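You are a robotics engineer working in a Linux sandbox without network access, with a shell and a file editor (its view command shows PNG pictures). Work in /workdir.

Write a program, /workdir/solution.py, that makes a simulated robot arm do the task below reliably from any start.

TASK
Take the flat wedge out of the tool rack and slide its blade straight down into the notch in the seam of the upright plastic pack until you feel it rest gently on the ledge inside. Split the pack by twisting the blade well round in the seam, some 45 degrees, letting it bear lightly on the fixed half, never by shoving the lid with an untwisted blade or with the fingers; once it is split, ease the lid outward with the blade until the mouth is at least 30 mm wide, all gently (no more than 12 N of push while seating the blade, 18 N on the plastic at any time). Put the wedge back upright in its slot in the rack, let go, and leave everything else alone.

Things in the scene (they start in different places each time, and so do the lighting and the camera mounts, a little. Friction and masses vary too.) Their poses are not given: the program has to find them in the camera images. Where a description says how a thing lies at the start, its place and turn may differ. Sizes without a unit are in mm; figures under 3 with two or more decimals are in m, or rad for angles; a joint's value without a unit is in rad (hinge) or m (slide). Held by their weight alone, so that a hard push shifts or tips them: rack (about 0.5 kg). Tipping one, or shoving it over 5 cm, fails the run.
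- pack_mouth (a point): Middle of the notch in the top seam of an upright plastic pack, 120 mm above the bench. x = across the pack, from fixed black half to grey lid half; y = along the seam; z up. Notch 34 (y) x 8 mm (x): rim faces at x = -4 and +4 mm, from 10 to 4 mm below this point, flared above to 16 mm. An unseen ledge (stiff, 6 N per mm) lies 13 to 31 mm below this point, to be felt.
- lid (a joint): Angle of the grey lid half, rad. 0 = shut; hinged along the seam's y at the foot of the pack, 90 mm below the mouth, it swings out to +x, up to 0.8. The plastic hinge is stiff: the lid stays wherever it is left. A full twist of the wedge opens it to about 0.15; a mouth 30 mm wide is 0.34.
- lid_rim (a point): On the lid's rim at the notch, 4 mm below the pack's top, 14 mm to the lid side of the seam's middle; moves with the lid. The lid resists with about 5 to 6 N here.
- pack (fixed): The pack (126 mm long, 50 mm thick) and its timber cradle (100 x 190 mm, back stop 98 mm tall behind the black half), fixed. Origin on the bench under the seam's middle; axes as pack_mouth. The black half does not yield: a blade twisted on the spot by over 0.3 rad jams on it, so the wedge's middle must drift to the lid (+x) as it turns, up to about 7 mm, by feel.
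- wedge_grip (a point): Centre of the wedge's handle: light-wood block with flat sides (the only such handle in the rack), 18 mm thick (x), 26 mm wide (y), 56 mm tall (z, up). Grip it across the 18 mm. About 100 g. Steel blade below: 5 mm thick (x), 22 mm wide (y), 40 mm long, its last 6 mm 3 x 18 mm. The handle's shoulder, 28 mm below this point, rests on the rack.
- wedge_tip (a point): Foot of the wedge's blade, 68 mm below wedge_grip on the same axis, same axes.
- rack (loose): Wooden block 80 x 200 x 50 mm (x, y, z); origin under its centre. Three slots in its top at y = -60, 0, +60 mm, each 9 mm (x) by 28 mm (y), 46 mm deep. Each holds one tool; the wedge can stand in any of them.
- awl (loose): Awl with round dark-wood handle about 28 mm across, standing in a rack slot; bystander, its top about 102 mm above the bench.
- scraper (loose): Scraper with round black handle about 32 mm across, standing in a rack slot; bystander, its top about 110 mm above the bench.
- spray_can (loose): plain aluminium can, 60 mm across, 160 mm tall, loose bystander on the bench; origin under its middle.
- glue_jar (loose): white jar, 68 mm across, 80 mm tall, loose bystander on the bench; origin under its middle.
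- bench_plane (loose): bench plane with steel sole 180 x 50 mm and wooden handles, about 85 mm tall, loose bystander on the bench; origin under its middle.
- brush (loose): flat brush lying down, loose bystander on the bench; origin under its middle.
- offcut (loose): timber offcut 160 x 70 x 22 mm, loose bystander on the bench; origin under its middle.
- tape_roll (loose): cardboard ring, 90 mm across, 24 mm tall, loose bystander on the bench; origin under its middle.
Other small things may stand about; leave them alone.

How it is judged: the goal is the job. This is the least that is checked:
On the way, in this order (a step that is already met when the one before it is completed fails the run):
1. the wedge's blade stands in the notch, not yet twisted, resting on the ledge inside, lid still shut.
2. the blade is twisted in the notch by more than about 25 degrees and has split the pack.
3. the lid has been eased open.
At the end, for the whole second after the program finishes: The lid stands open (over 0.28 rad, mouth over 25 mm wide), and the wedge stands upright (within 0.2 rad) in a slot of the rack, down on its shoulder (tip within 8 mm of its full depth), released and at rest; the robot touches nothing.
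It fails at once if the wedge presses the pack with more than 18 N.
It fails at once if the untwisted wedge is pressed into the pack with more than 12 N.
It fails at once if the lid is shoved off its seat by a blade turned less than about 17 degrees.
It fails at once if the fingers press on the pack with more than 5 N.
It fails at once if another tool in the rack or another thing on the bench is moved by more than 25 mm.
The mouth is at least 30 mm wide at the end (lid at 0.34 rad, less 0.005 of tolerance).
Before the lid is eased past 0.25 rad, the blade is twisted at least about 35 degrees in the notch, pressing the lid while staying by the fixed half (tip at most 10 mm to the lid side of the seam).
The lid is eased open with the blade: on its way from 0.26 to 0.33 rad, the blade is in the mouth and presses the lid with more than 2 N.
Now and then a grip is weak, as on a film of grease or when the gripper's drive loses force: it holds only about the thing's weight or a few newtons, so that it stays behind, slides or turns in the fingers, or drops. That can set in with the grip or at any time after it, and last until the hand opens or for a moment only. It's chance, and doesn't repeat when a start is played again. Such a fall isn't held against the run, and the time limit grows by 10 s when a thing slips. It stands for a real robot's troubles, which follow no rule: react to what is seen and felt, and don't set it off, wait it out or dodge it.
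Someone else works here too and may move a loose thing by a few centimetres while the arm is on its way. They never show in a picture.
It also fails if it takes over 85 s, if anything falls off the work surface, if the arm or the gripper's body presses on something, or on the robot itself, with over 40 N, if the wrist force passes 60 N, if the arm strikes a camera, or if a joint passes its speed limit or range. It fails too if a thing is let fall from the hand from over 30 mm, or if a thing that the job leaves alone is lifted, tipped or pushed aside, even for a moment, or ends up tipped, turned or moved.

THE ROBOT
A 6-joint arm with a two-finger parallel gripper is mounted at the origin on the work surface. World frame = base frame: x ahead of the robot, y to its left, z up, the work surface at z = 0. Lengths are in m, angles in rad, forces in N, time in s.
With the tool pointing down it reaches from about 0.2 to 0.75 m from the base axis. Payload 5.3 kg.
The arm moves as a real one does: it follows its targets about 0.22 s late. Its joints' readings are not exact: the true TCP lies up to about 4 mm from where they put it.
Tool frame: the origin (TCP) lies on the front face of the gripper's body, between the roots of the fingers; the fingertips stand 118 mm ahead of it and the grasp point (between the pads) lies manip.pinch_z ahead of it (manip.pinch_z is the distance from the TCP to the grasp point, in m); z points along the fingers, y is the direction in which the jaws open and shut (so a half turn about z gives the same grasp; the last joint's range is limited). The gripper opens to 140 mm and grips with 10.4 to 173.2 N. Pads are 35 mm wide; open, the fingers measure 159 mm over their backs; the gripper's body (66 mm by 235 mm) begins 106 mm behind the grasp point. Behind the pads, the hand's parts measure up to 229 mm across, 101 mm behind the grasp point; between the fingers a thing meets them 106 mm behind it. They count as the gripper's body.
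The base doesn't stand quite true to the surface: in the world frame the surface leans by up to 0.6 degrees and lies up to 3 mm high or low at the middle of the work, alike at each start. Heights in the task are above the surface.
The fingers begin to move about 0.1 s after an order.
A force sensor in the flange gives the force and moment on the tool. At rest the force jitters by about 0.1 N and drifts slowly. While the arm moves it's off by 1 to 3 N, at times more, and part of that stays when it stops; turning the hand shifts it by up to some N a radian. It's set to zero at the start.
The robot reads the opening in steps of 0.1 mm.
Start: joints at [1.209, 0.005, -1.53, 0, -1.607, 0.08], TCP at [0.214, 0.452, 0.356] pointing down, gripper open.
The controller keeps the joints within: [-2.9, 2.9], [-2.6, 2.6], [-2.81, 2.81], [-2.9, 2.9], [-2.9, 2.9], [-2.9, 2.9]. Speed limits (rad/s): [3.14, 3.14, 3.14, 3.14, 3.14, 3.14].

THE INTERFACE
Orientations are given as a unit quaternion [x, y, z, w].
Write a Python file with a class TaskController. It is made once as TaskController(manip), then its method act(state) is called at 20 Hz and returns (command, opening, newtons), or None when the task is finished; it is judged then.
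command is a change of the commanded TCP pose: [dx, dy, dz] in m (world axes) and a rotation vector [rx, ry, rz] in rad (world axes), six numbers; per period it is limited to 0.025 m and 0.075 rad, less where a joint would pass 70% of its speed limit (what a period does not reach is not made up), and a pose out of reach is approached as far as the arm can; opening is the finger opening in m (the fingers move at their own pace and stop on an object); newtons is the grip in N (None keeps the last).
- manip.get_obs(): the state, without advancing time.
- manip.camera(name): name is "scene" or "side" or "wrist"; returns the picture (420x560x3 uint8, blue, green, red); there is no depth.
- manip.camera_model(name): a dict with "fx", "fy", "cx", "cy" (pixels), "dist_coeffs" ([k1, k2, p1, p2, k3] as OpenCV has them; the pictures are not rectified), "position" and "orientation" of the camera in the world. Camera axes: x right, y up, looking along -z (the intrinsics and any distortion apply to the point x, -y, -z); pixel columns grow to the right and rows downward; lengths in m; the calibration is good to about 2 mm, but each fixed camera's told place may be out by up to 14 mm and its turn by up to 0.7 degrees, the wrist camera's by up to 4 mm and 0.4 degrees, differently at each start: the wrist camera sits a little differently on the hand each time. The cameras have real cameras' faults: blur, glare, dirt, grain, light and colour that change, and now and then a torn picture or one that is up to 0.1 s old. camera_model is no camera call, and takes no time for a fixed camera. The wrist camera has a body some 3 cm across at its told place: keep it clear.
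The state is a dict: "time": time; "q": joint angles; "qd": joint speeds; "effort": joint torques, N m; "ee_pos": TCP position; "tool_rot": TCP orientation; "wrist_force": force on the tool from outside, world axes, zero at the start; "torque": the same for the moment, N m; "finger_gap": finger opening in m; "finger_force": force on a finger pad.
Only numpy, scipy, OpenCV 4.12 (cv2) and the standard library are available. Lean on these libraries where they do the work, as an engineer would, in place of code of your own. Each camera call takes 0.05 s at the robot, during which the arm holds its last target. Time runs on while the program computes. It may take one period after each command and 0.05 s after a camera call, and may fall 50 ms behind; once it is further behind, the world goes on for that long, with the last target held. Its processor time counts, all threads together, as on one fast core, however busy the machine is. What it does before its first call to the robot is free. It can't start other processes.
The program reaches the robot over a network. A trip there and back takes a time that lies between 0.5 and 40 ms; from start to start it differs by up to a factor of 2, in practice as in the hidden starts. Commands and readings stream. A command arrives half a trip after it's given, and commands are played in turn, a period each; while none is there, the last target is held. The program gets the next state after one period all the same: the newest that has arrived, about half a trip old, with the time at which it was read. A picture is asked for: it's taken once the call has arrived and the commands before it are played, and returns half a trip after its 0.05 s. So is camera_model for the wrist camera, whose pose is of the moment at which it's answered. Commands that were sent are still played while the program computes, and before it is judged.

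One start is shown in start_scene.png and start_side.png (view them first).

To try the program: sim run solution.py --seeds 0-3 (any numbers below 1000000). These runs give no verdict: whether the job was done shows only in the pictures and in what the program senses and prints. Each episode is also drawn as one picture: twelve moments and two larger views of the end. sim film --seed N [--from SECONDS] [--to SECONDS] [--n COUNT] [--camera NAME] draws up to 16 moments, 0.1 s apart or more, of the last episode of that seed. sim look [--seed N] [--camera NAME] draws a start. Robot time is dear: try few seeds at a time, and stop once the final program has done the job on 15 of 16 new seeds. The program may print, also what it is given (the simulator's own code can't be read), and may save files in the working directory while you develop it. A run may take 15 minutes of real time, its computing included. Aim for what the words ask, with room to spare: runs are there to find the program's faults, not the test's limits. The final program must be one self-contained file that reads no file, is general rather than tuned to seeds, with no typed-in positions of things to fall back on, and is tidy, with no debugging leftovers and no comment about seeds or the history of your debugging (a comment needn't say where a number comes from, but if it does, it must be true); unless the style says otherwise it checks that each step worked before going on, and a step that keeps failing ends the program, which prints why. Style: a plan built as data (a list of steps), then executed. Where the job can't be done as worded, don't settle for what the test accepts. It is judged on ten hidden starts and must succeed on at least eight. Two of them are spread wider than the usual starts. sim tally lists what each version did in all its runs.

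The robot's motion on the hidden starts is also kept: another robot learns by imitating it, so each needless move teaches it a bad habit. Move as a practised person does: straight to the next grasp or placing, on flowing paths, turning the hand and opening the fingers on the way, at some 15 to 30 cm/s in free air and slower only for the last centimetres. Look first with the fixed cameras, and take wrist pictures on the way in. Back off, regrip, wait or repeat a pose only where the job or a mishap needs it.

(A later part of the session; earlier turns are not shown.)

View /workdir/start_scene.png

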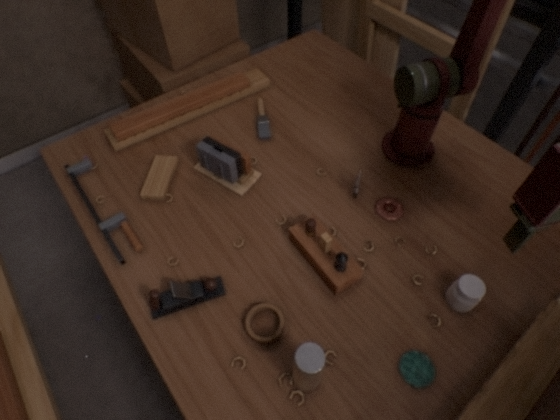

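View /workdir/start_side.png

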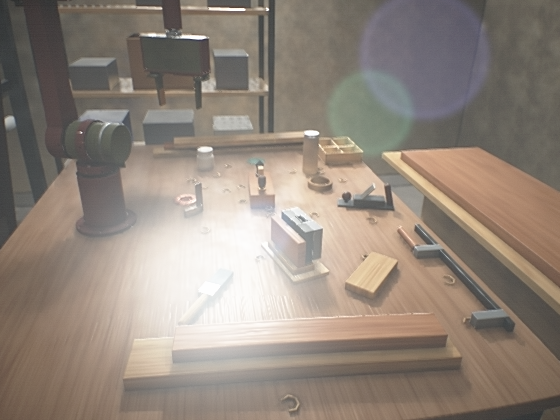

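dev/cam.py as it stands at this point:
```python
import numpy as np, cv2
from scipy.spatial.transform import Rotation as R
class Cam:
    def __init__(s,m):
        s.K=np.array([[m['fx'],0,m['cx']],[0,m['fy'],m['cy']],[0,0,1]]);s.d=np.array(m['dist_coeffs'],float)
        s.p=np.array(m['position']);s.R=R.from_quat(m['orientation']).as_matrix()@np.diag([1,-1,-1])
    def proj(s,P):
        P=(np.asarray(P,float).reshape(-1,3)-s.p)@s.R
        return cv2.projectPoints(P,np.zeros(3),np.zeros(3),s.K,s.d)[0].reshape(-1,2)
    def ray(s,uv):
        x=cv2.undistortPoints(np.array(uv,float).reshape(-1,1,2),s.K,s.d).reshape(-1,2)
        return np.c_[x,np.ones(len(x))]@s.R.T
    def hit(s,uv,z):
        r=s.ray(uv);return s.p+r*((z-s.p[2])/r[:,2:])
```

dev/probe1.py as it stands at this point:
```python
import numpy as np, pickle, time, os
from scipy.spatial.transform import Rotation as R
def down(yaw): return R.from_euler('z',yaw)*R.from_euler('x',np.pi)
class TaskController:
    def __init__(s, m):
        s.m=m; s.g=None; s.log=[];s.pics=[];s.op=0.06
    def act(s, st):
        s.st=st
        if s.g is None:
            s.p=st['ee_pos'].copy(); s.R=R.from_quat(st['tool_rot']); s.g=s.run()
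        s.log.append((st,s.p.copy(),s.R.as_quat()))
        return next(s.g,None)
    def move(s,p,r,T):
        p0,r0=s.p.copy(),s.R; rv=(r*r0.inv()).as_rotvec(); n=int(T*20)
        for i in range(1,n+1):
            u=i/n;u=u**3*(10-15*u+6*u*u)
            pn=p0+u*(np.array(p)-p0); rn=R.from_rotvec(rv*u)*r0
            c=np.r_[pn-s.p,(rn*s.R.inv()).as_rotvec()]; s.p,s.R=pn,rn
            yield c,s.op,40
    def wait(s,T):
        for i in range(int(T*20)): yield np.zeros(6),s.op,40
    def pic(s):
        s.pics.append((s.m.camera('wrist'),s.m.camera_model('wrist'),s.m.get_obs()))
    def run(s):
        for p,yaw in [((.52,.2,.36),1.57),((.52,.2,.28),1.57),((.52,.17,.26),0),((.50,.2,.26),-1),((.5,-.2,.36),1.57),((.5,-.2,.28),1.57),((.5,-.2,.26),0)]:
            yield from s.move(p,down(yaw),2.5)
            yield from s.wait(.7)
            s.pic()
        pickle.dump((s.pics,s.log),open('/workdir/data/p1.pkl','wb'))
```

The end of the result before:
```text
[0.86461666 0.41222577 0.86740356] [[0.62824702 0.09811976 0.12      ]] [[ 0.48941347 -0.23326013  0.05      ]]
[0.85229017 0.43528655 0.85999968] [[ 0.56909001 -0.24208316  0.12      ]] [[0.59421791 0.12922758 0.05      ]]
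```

```bash
cd /workdir; sed -i 's/for p,yaw in .*/for p,yaw in [((.62,.1,.36),1.57),((.62,.1,.26),1.57),((.57,.1,.26),0),((.58,.12,.26),-.8),((.58,.0,.3),1.57),((.49,-.23,.36),1.57),((.49,-.23,.25),1.57),((.45,-.23,.25),0),((.47,-.23,.25),-.8)]:/' dev/probe1.py; sim run dev/probe1.py --seeds 0; python3 -c "
import cv2,numpy as np,pickle
P,L=pickle.load(open('data/p1.pkl','rb'))
I=[p[0] for p in P]
cv2.imwrite('m.png',np.vstack([np.hstack(I[k:k+3]) for k in (0,3,6)]))"
```

View /workdir/m.png

```text
seed 0: ran (30.71 s)
  peaks (forces smoothed over 0.04 s; joint_speed as a share of its limit): {'wrist_N': 1.14, 'joint_speed': 0.52}
seed 0 drawn, picture: /workdir/pics/film_15_0.png
1 run
```

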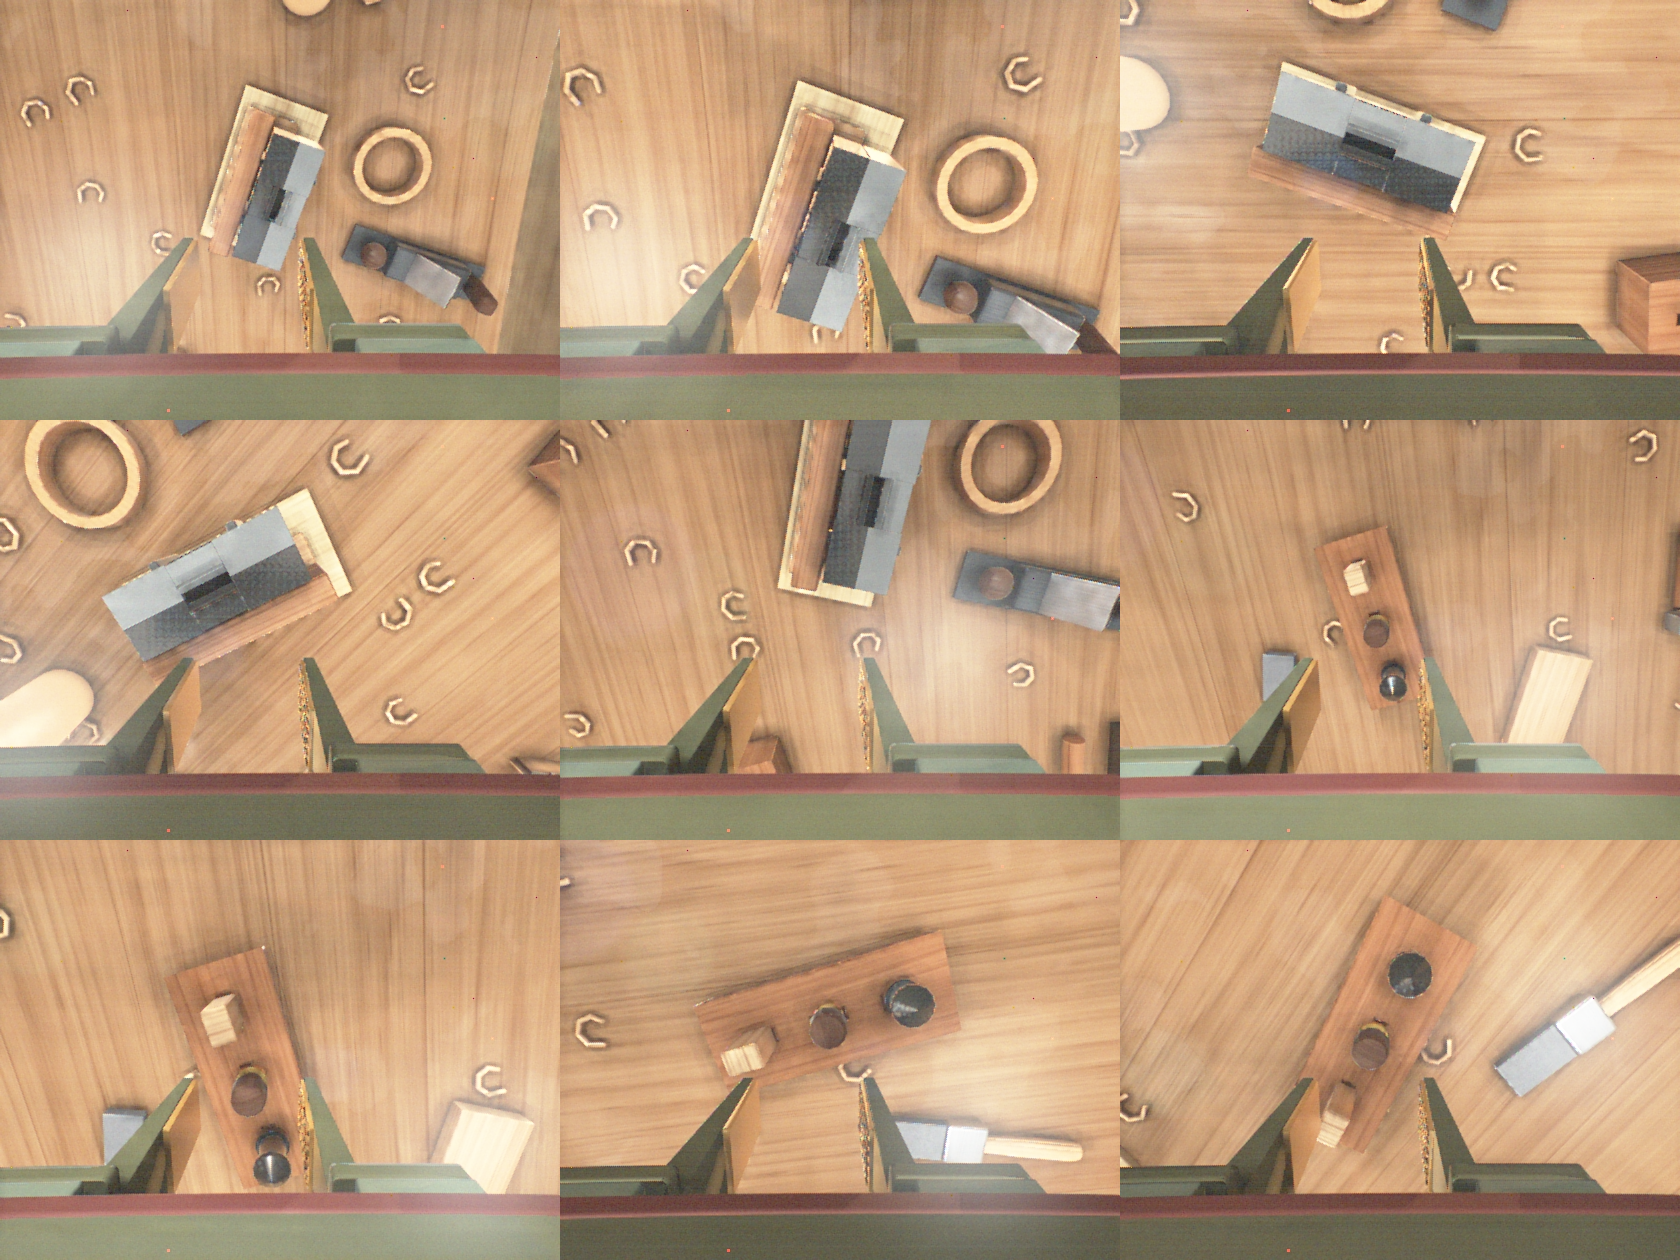

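```bash
cd /workdir; cat > dev/ortho.py <<'E'
import sys;sys.path.insert(0,'dev')
from cam import *
import pickle
P,L=pickle.load(open('data/p1.pkl','rb'))
def ortho(k,x,y,yaw,z,w=.07,h=.11,res=.0003):
    c=Cam(P[k][1]);u,v=np.meshgrid(np.arange(-w,w,res),np.arange(h,-h,-res))
    W=np.c_[x+u.ravel()*np.cos(yaw)-v.ravel()*np.sin(yaw),y+u.ravel()*np.sin(yaw)+v.ravel()*np.cos(yaw),np.full(u.size,z)]
    m=c.proj(W).reshape(*u.shape,2).astype('f4')
    return cv2.remap(P[k][0],m,None,cv2.INTER_CUBIC)
if __name__=='__main__':
  for k,uv in [(0,(277,203)),(1,(277,243)),(2,(248,146)),(3,(207,168)),(4,(313,82))]: print(Cam(P[k][1]).hit(uv,.12))
  for k,uv in [(5,(235,159)),(6,(218,180)),(7,(181,219))]: print(Cam(P[k][1]).hit(uv,.106))
  z=lambda k,x,y:cv2.resize(P[k][0][y-100:y+100,x-110:x+110],None,fx=3,fy=3,interpolation=cv2.INTER_CUBIC)
  cv2.imwrite('m.png',np.vstack([np.hstack([z(1,277,200),z(2,248,146),z(3,217,168)]),np.hstack([z(6,230,200),z(7,230,190),z(8,260,220)])]))
E
python3 dev/ortho.py
```

View /workdir/m.png

View /workdir/pics/film_15_0.png

```text
[[0.63861219 0.10238235 0.12      ]]
[[0.63839616 0.10216759 0.12      ]]
[[0.63639349 0.10005267 0.12      ]]
[[0.63536754 0.10031019 0.12      ]]
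[[0.63693137 0.09907125 0.12      ]]
[[ 0.47479263 -0.18596133  0.106     ]]
[[ 0.47601191 -0.18369282  0.106     ]]
[[ 0.47343655 -0.18635076  0.106     ]]
```

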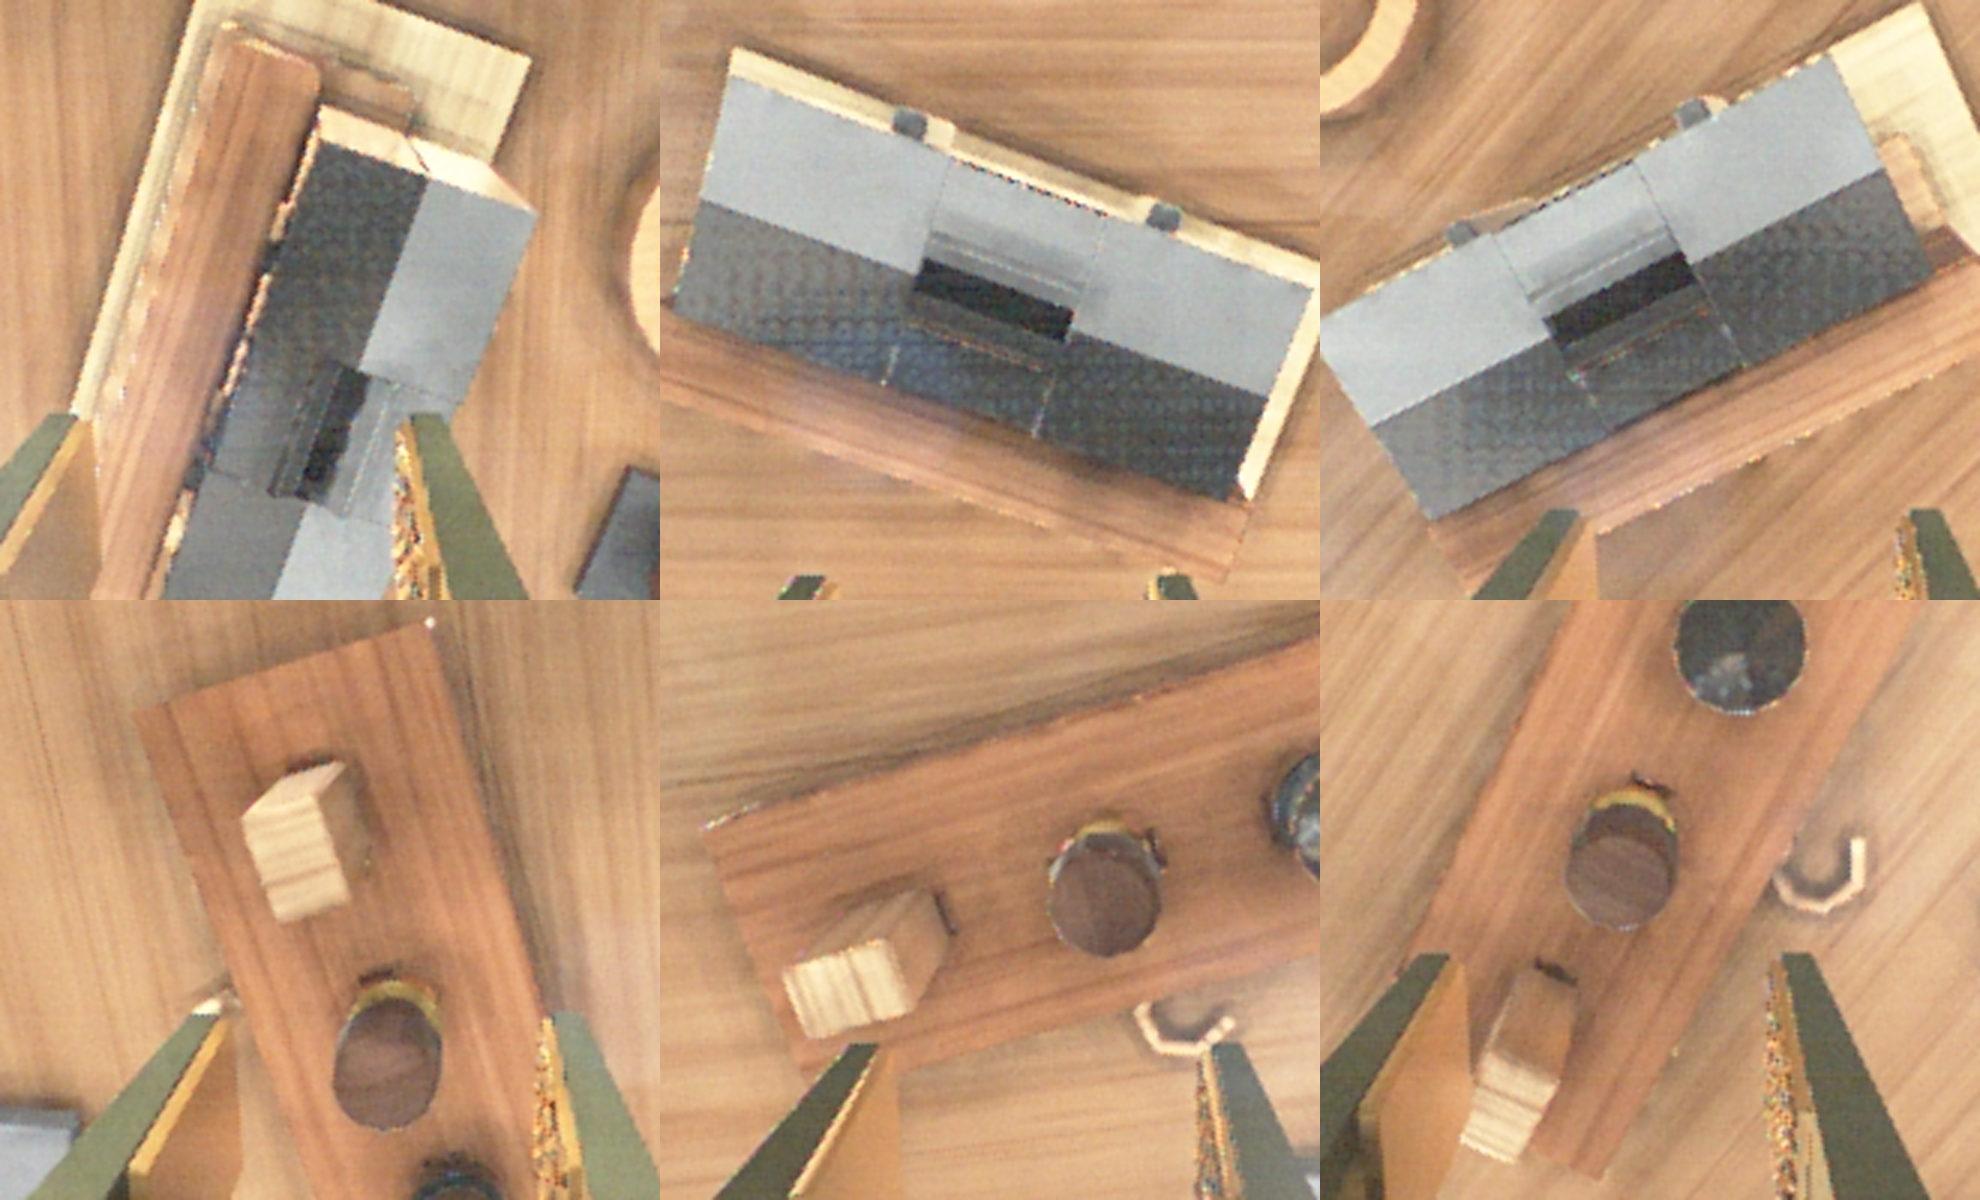

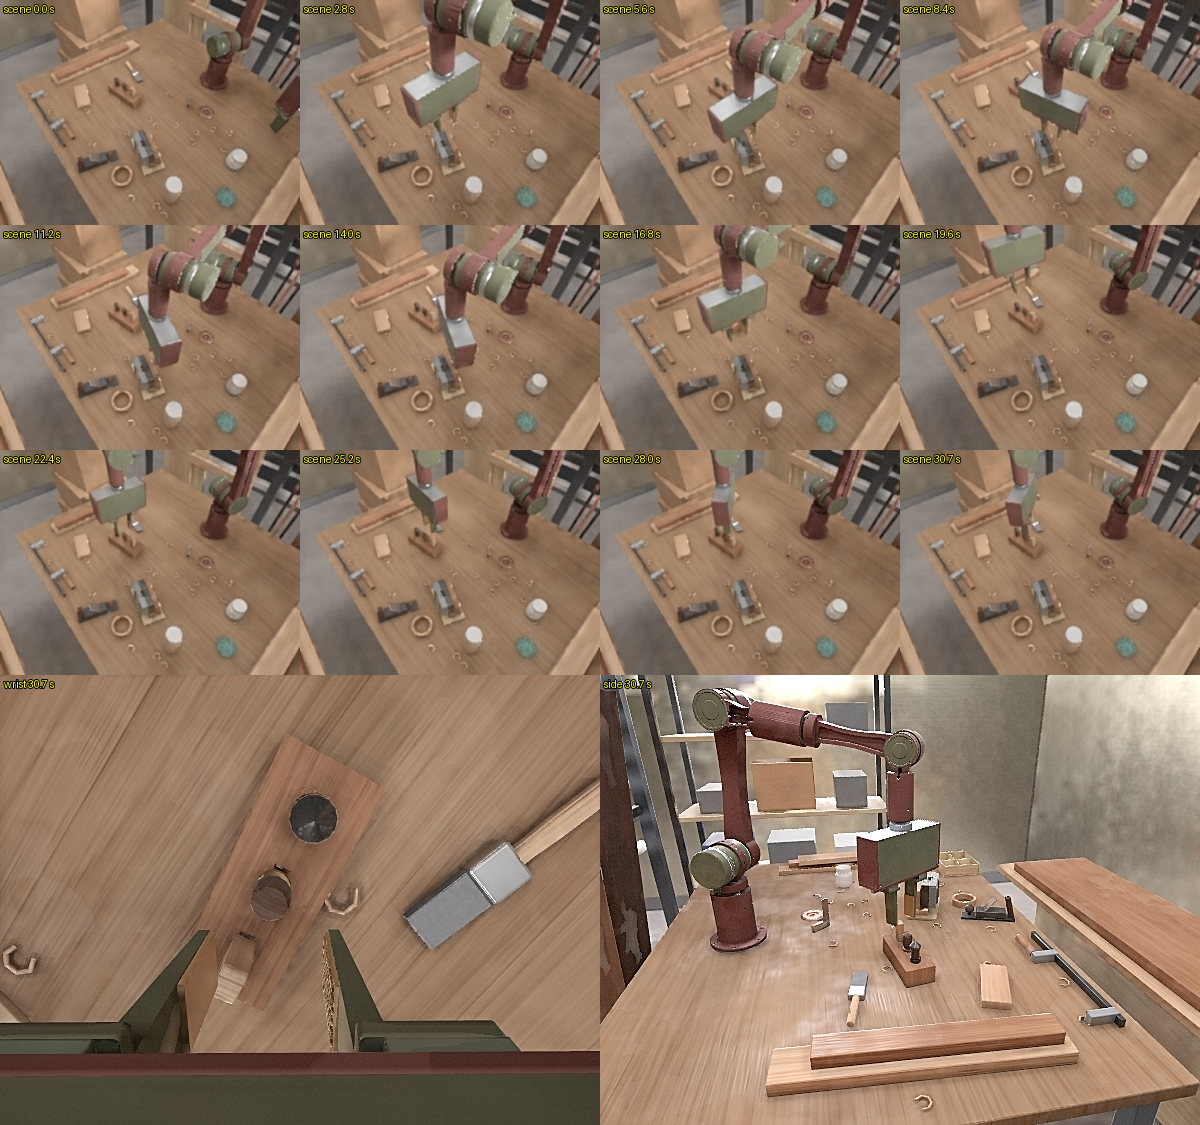

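```bash
cd /workdir; cat > dev/plot.py <<'E'
import numpy as np,cv2
def plot(panels,fn='m.png',W=1700,H=240):
    out=[]
    cols=[(0,0,220),(0,150,0),(220,0,0),(0,0,0),(200,0,200),(0,160,200)]
    for name,t,Y in panels:
        Y=np.asarray(Y,float).reshape(len(t),-1);t=np.asarray(t)
        im=np.full((H,W,3),255,'u1');lo,hi=np.nanmin(Y),np.nanmax(Y);hi+=1e-9
        X=lambda t_:(60+(t_-t[0])/(t[-1]-t[0])*(W-70))
        V=lambda y:(H-20-(y-lo)/(hi-lo)*(H-35))
        for v in np.linspace(lo,hi,6):
            cv2.line(im,(60,int(V(v))),(W,int(V(v))),(225,)*3);cv2.putText(im,'%.3g'%v,(0,int(V(v))+4),0,.42,(0,0,0))
        if lo<0<hi: cv2.line(im,(60,int(V(0))),(W,int(V(0))),(150,)*3)
        for s in np.arange(np.ceil(t[0]),t[-1]):
            cv2.line(im,(int(X(s)),0),(int(X(s)),H-15),(225,)*3);cv2.putText(im,'%d'%s,(int(X(s))-5,H-4),0,.4,(0,0,0))
        for k in range(Y.shape[1]): cv2.polylines(im,[np.c_[X(t),V(Y[:,k])].astype('i4')],False,cols[k],1,cv2.LINE_AA)
        cv2.putText(im,name,(70,14),0,.5,(0,0,0));out.append(im)
    cv2.imwrite(fn,np.vstack(out))
E
python3 -c "
import sys;sys.path.insert(0,'dev')
from plot import *
from cam import *
import pickle
P,L=pickle.load(open('data/p1.pkl','rb'))
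g=lambda k:np.array([l[0][k] for l in L]);t=g('time');c=np.array([l[1] for l in L])
plot([('F',t,g('wrist_force')),('T',t,g('torque')),('pos',t,g('ee_pos')),('err',t,1e3*np.clip(g('ee_pos')-c,-.004,.004)),('q',t,g('q')),('gap',t,g('finger_gap'))])
print(np.diff(t)[:30])
for lag in (.15,.2,.22,.25,.3,.35):
  print(lag,np.abs(np.array([np.interp(t-lag,t,c[:,k]) for k in range(3)]).T-g('ee_pos')).max(0))
for p in P:
  s=p[2];T=R.from_quat(s['tool_rot']);m=p[1]
  print(T.inv().apply(m['position']-s['ee_pos']),s['ee_pos'],s['q'].round(2),s['finger_gap'])
"
```

View /workdir/m.png

```text
[0.05 0.05 0.05 0.05 0.05 0.05 0.05 0.05 0.05 0.05 0.05 0.05 0.05 0.05
 0.05 0.05 0.05 0.05 0.05 0.05 0.05 0.05 0.05 0.05 0.05 0.05 0.05 0.05
 0.05 0.05]
0.15 [0.02028128 0.01923322 0.00752777]
0.2 [0.00650601 0.00676221 0.00607147]
0.22 [0.00455128 0.00345777 0.00566422]
0.25 [0.01223341 0.0085568  0.00559755]
0.3 [0.02542766 0.02110875 0.0087102 ]
0.35 [0.0404086  0.03379397 0.01196953]
[ 0.09225831  0.01810197 -0.0916414 ] [0.62014022 0.09995387 0.36050014] [ 0.22  0.34 -1.14  0.   -1.66 -1.35] 0.06003
[ 0.09225862  0.01810164 -0.09164325] [0.62006026 0.10031238 0.26041481] [ 0.22  0.34 -1.34  0.   -1.46 -1.35] 0.06003
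[ 0.09225843  0.01810215 -0.09164312] [0.57008548 0.10025946 0.2605328 ] [ 0.24  0.22 -1.49 -0.   -1.43  0.24] 0.06003
[ 0.09225865  0.01810068 -0.09164638] [0.58017582 0.1199359  0.26044849] [ 0.27  0.25 -1.45 -0.   -1.44  1.07] 0.06003
[ 0.09225767  0.01810129 -0.09164229] [ 5.80108342e-01 -4.56510136e-05  3.00587597e-01] [ 0.07  0.21 -1.42  0.   -1.51 -1.37] 0.06003
[ 0.09225624  0.01810222 -0.09164335] [ 0.49008893 -0.22982843  0.36060619] [-0.37  0.11 -1.41  0.   -1.62 -1.8 ] 0.06003
[ 0.09225907  0.01810243 -0.09164414] [ 0.49010235 -0.22986771  0.25048384] [-0.37  0.13 -1.61  0.   -1.4  -1.8 ] 0.06003
[ 0.09225855  0.0181026  -0.09164432] [ 0.45019692 -0.22963585  0.25047929] [-0.39  0.04 -1.71  0.   -1.39 -0.26] 0.06003
[ 0.09225825  0.01810336 -0.09164318] [ 0.47025586 -0.22987144  0.25045071] [-0.38  0.08 -1.66 -0.   -1.39  0.55] 0.06003
```

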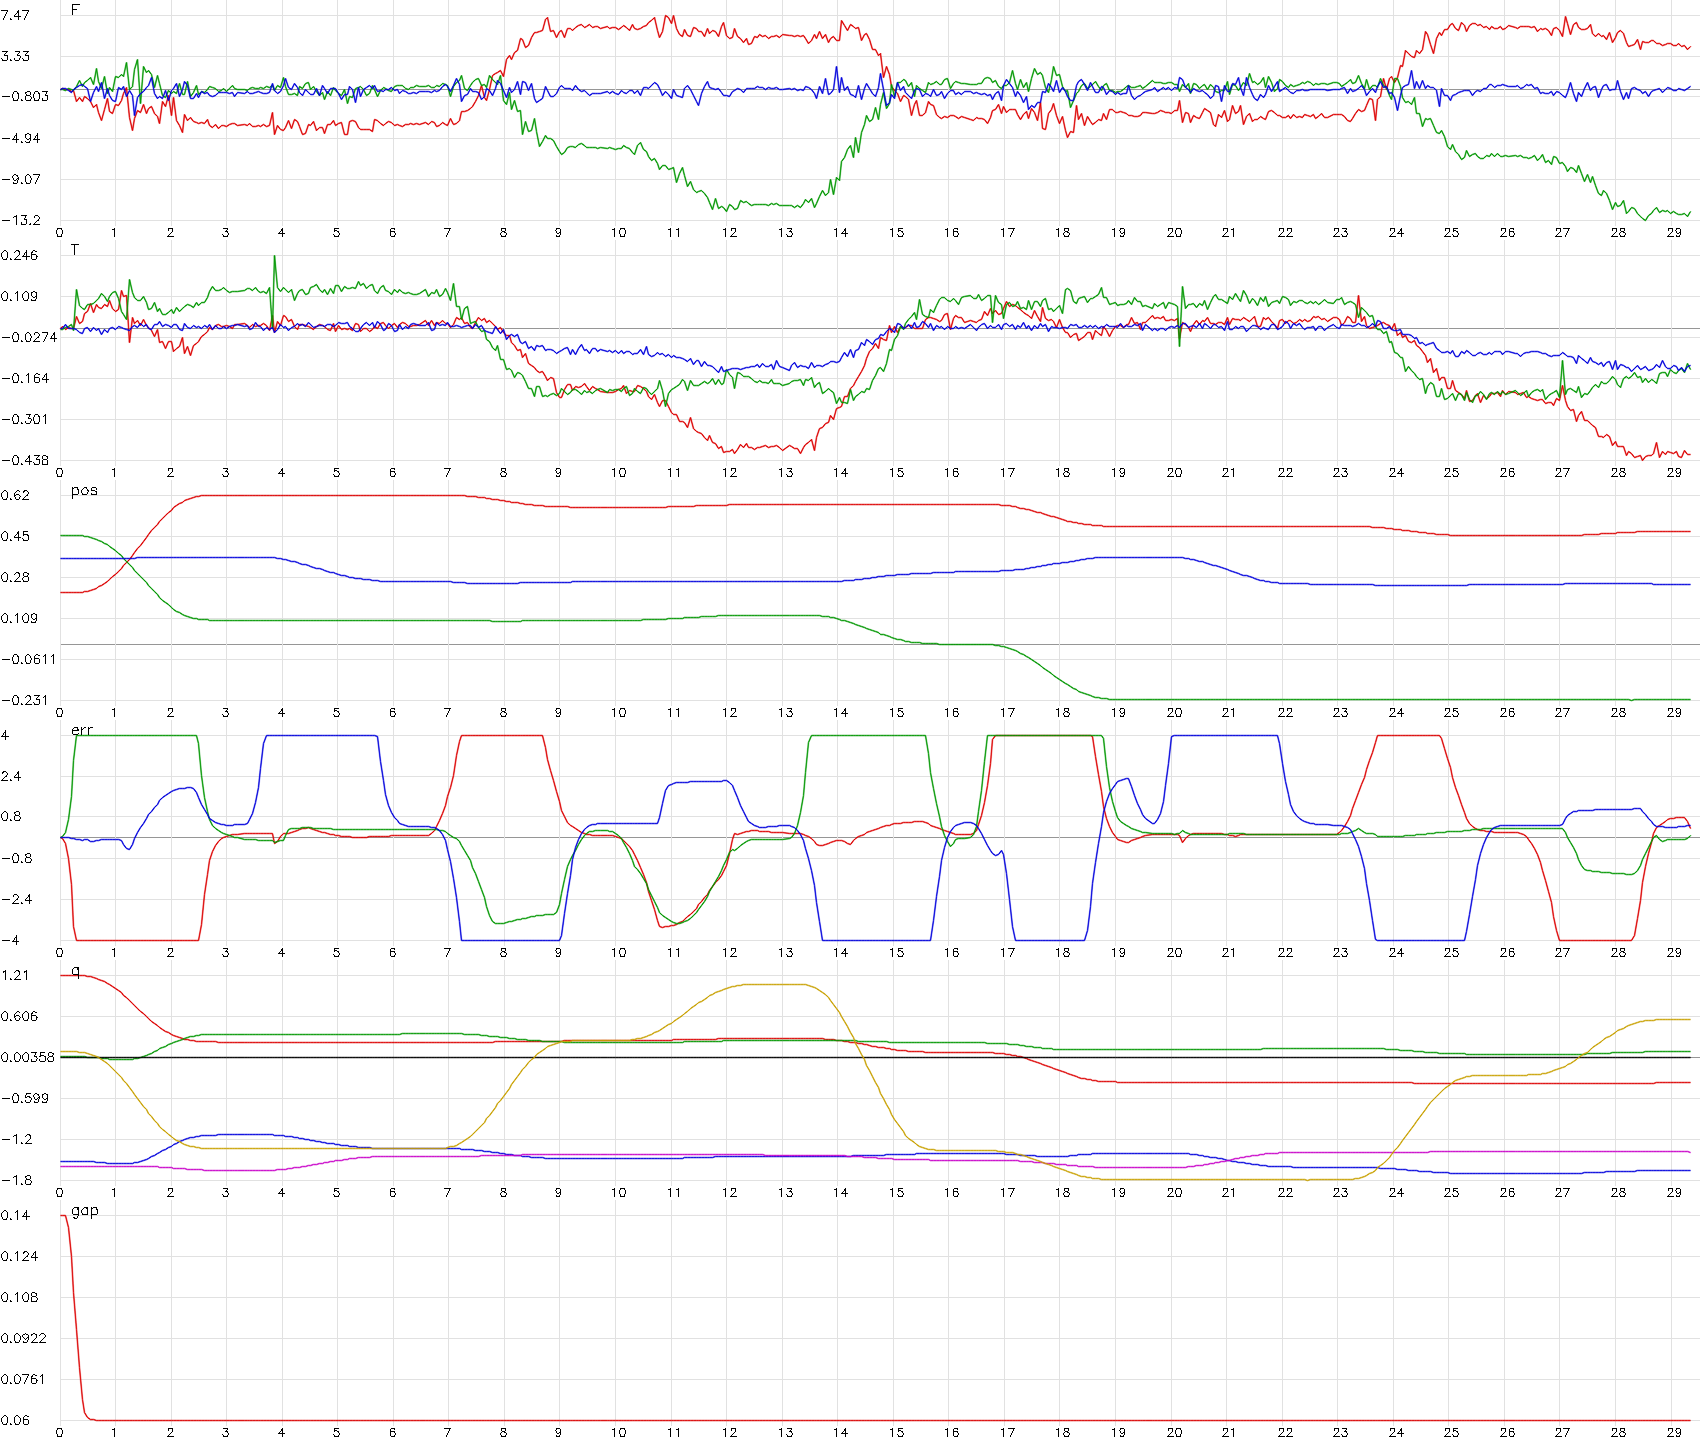

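```bash
cd /workdir; python3 -c "
import sys;sys.path.insert(0,'dev')
from ortho import *
import glob
D=[pickle.load(open(f,'rb')) for f in sorted(glob.glob('data/p0*'))]
I=[d['wrist'][0][200:380] for d in D[:12]]
a=np.vstack([np.hstack(I[k:k+3]) for k in (0,3,6,9)])
b=cv2.resize(D[2]['wrist'][0][200:380],None,fx=3,fy=3,interpolation=cv2.INTER_CUBIC)
cv2.imwrite('m.png',np.vstack([a,b]))
cv2.imwrite('m2.png',np.vstack([np.hstack([ortho(k,.6365,.1002,-.36,.12) for k in (0,2,3,4)]),np.hstack([ortho(k,.6365,.1002,-.36,z) for k,z in ((0,.098),(2,.098),(0,.01),(4,.01))])]))
"
```

View /workdir/m.png

View /workdir/m2.png

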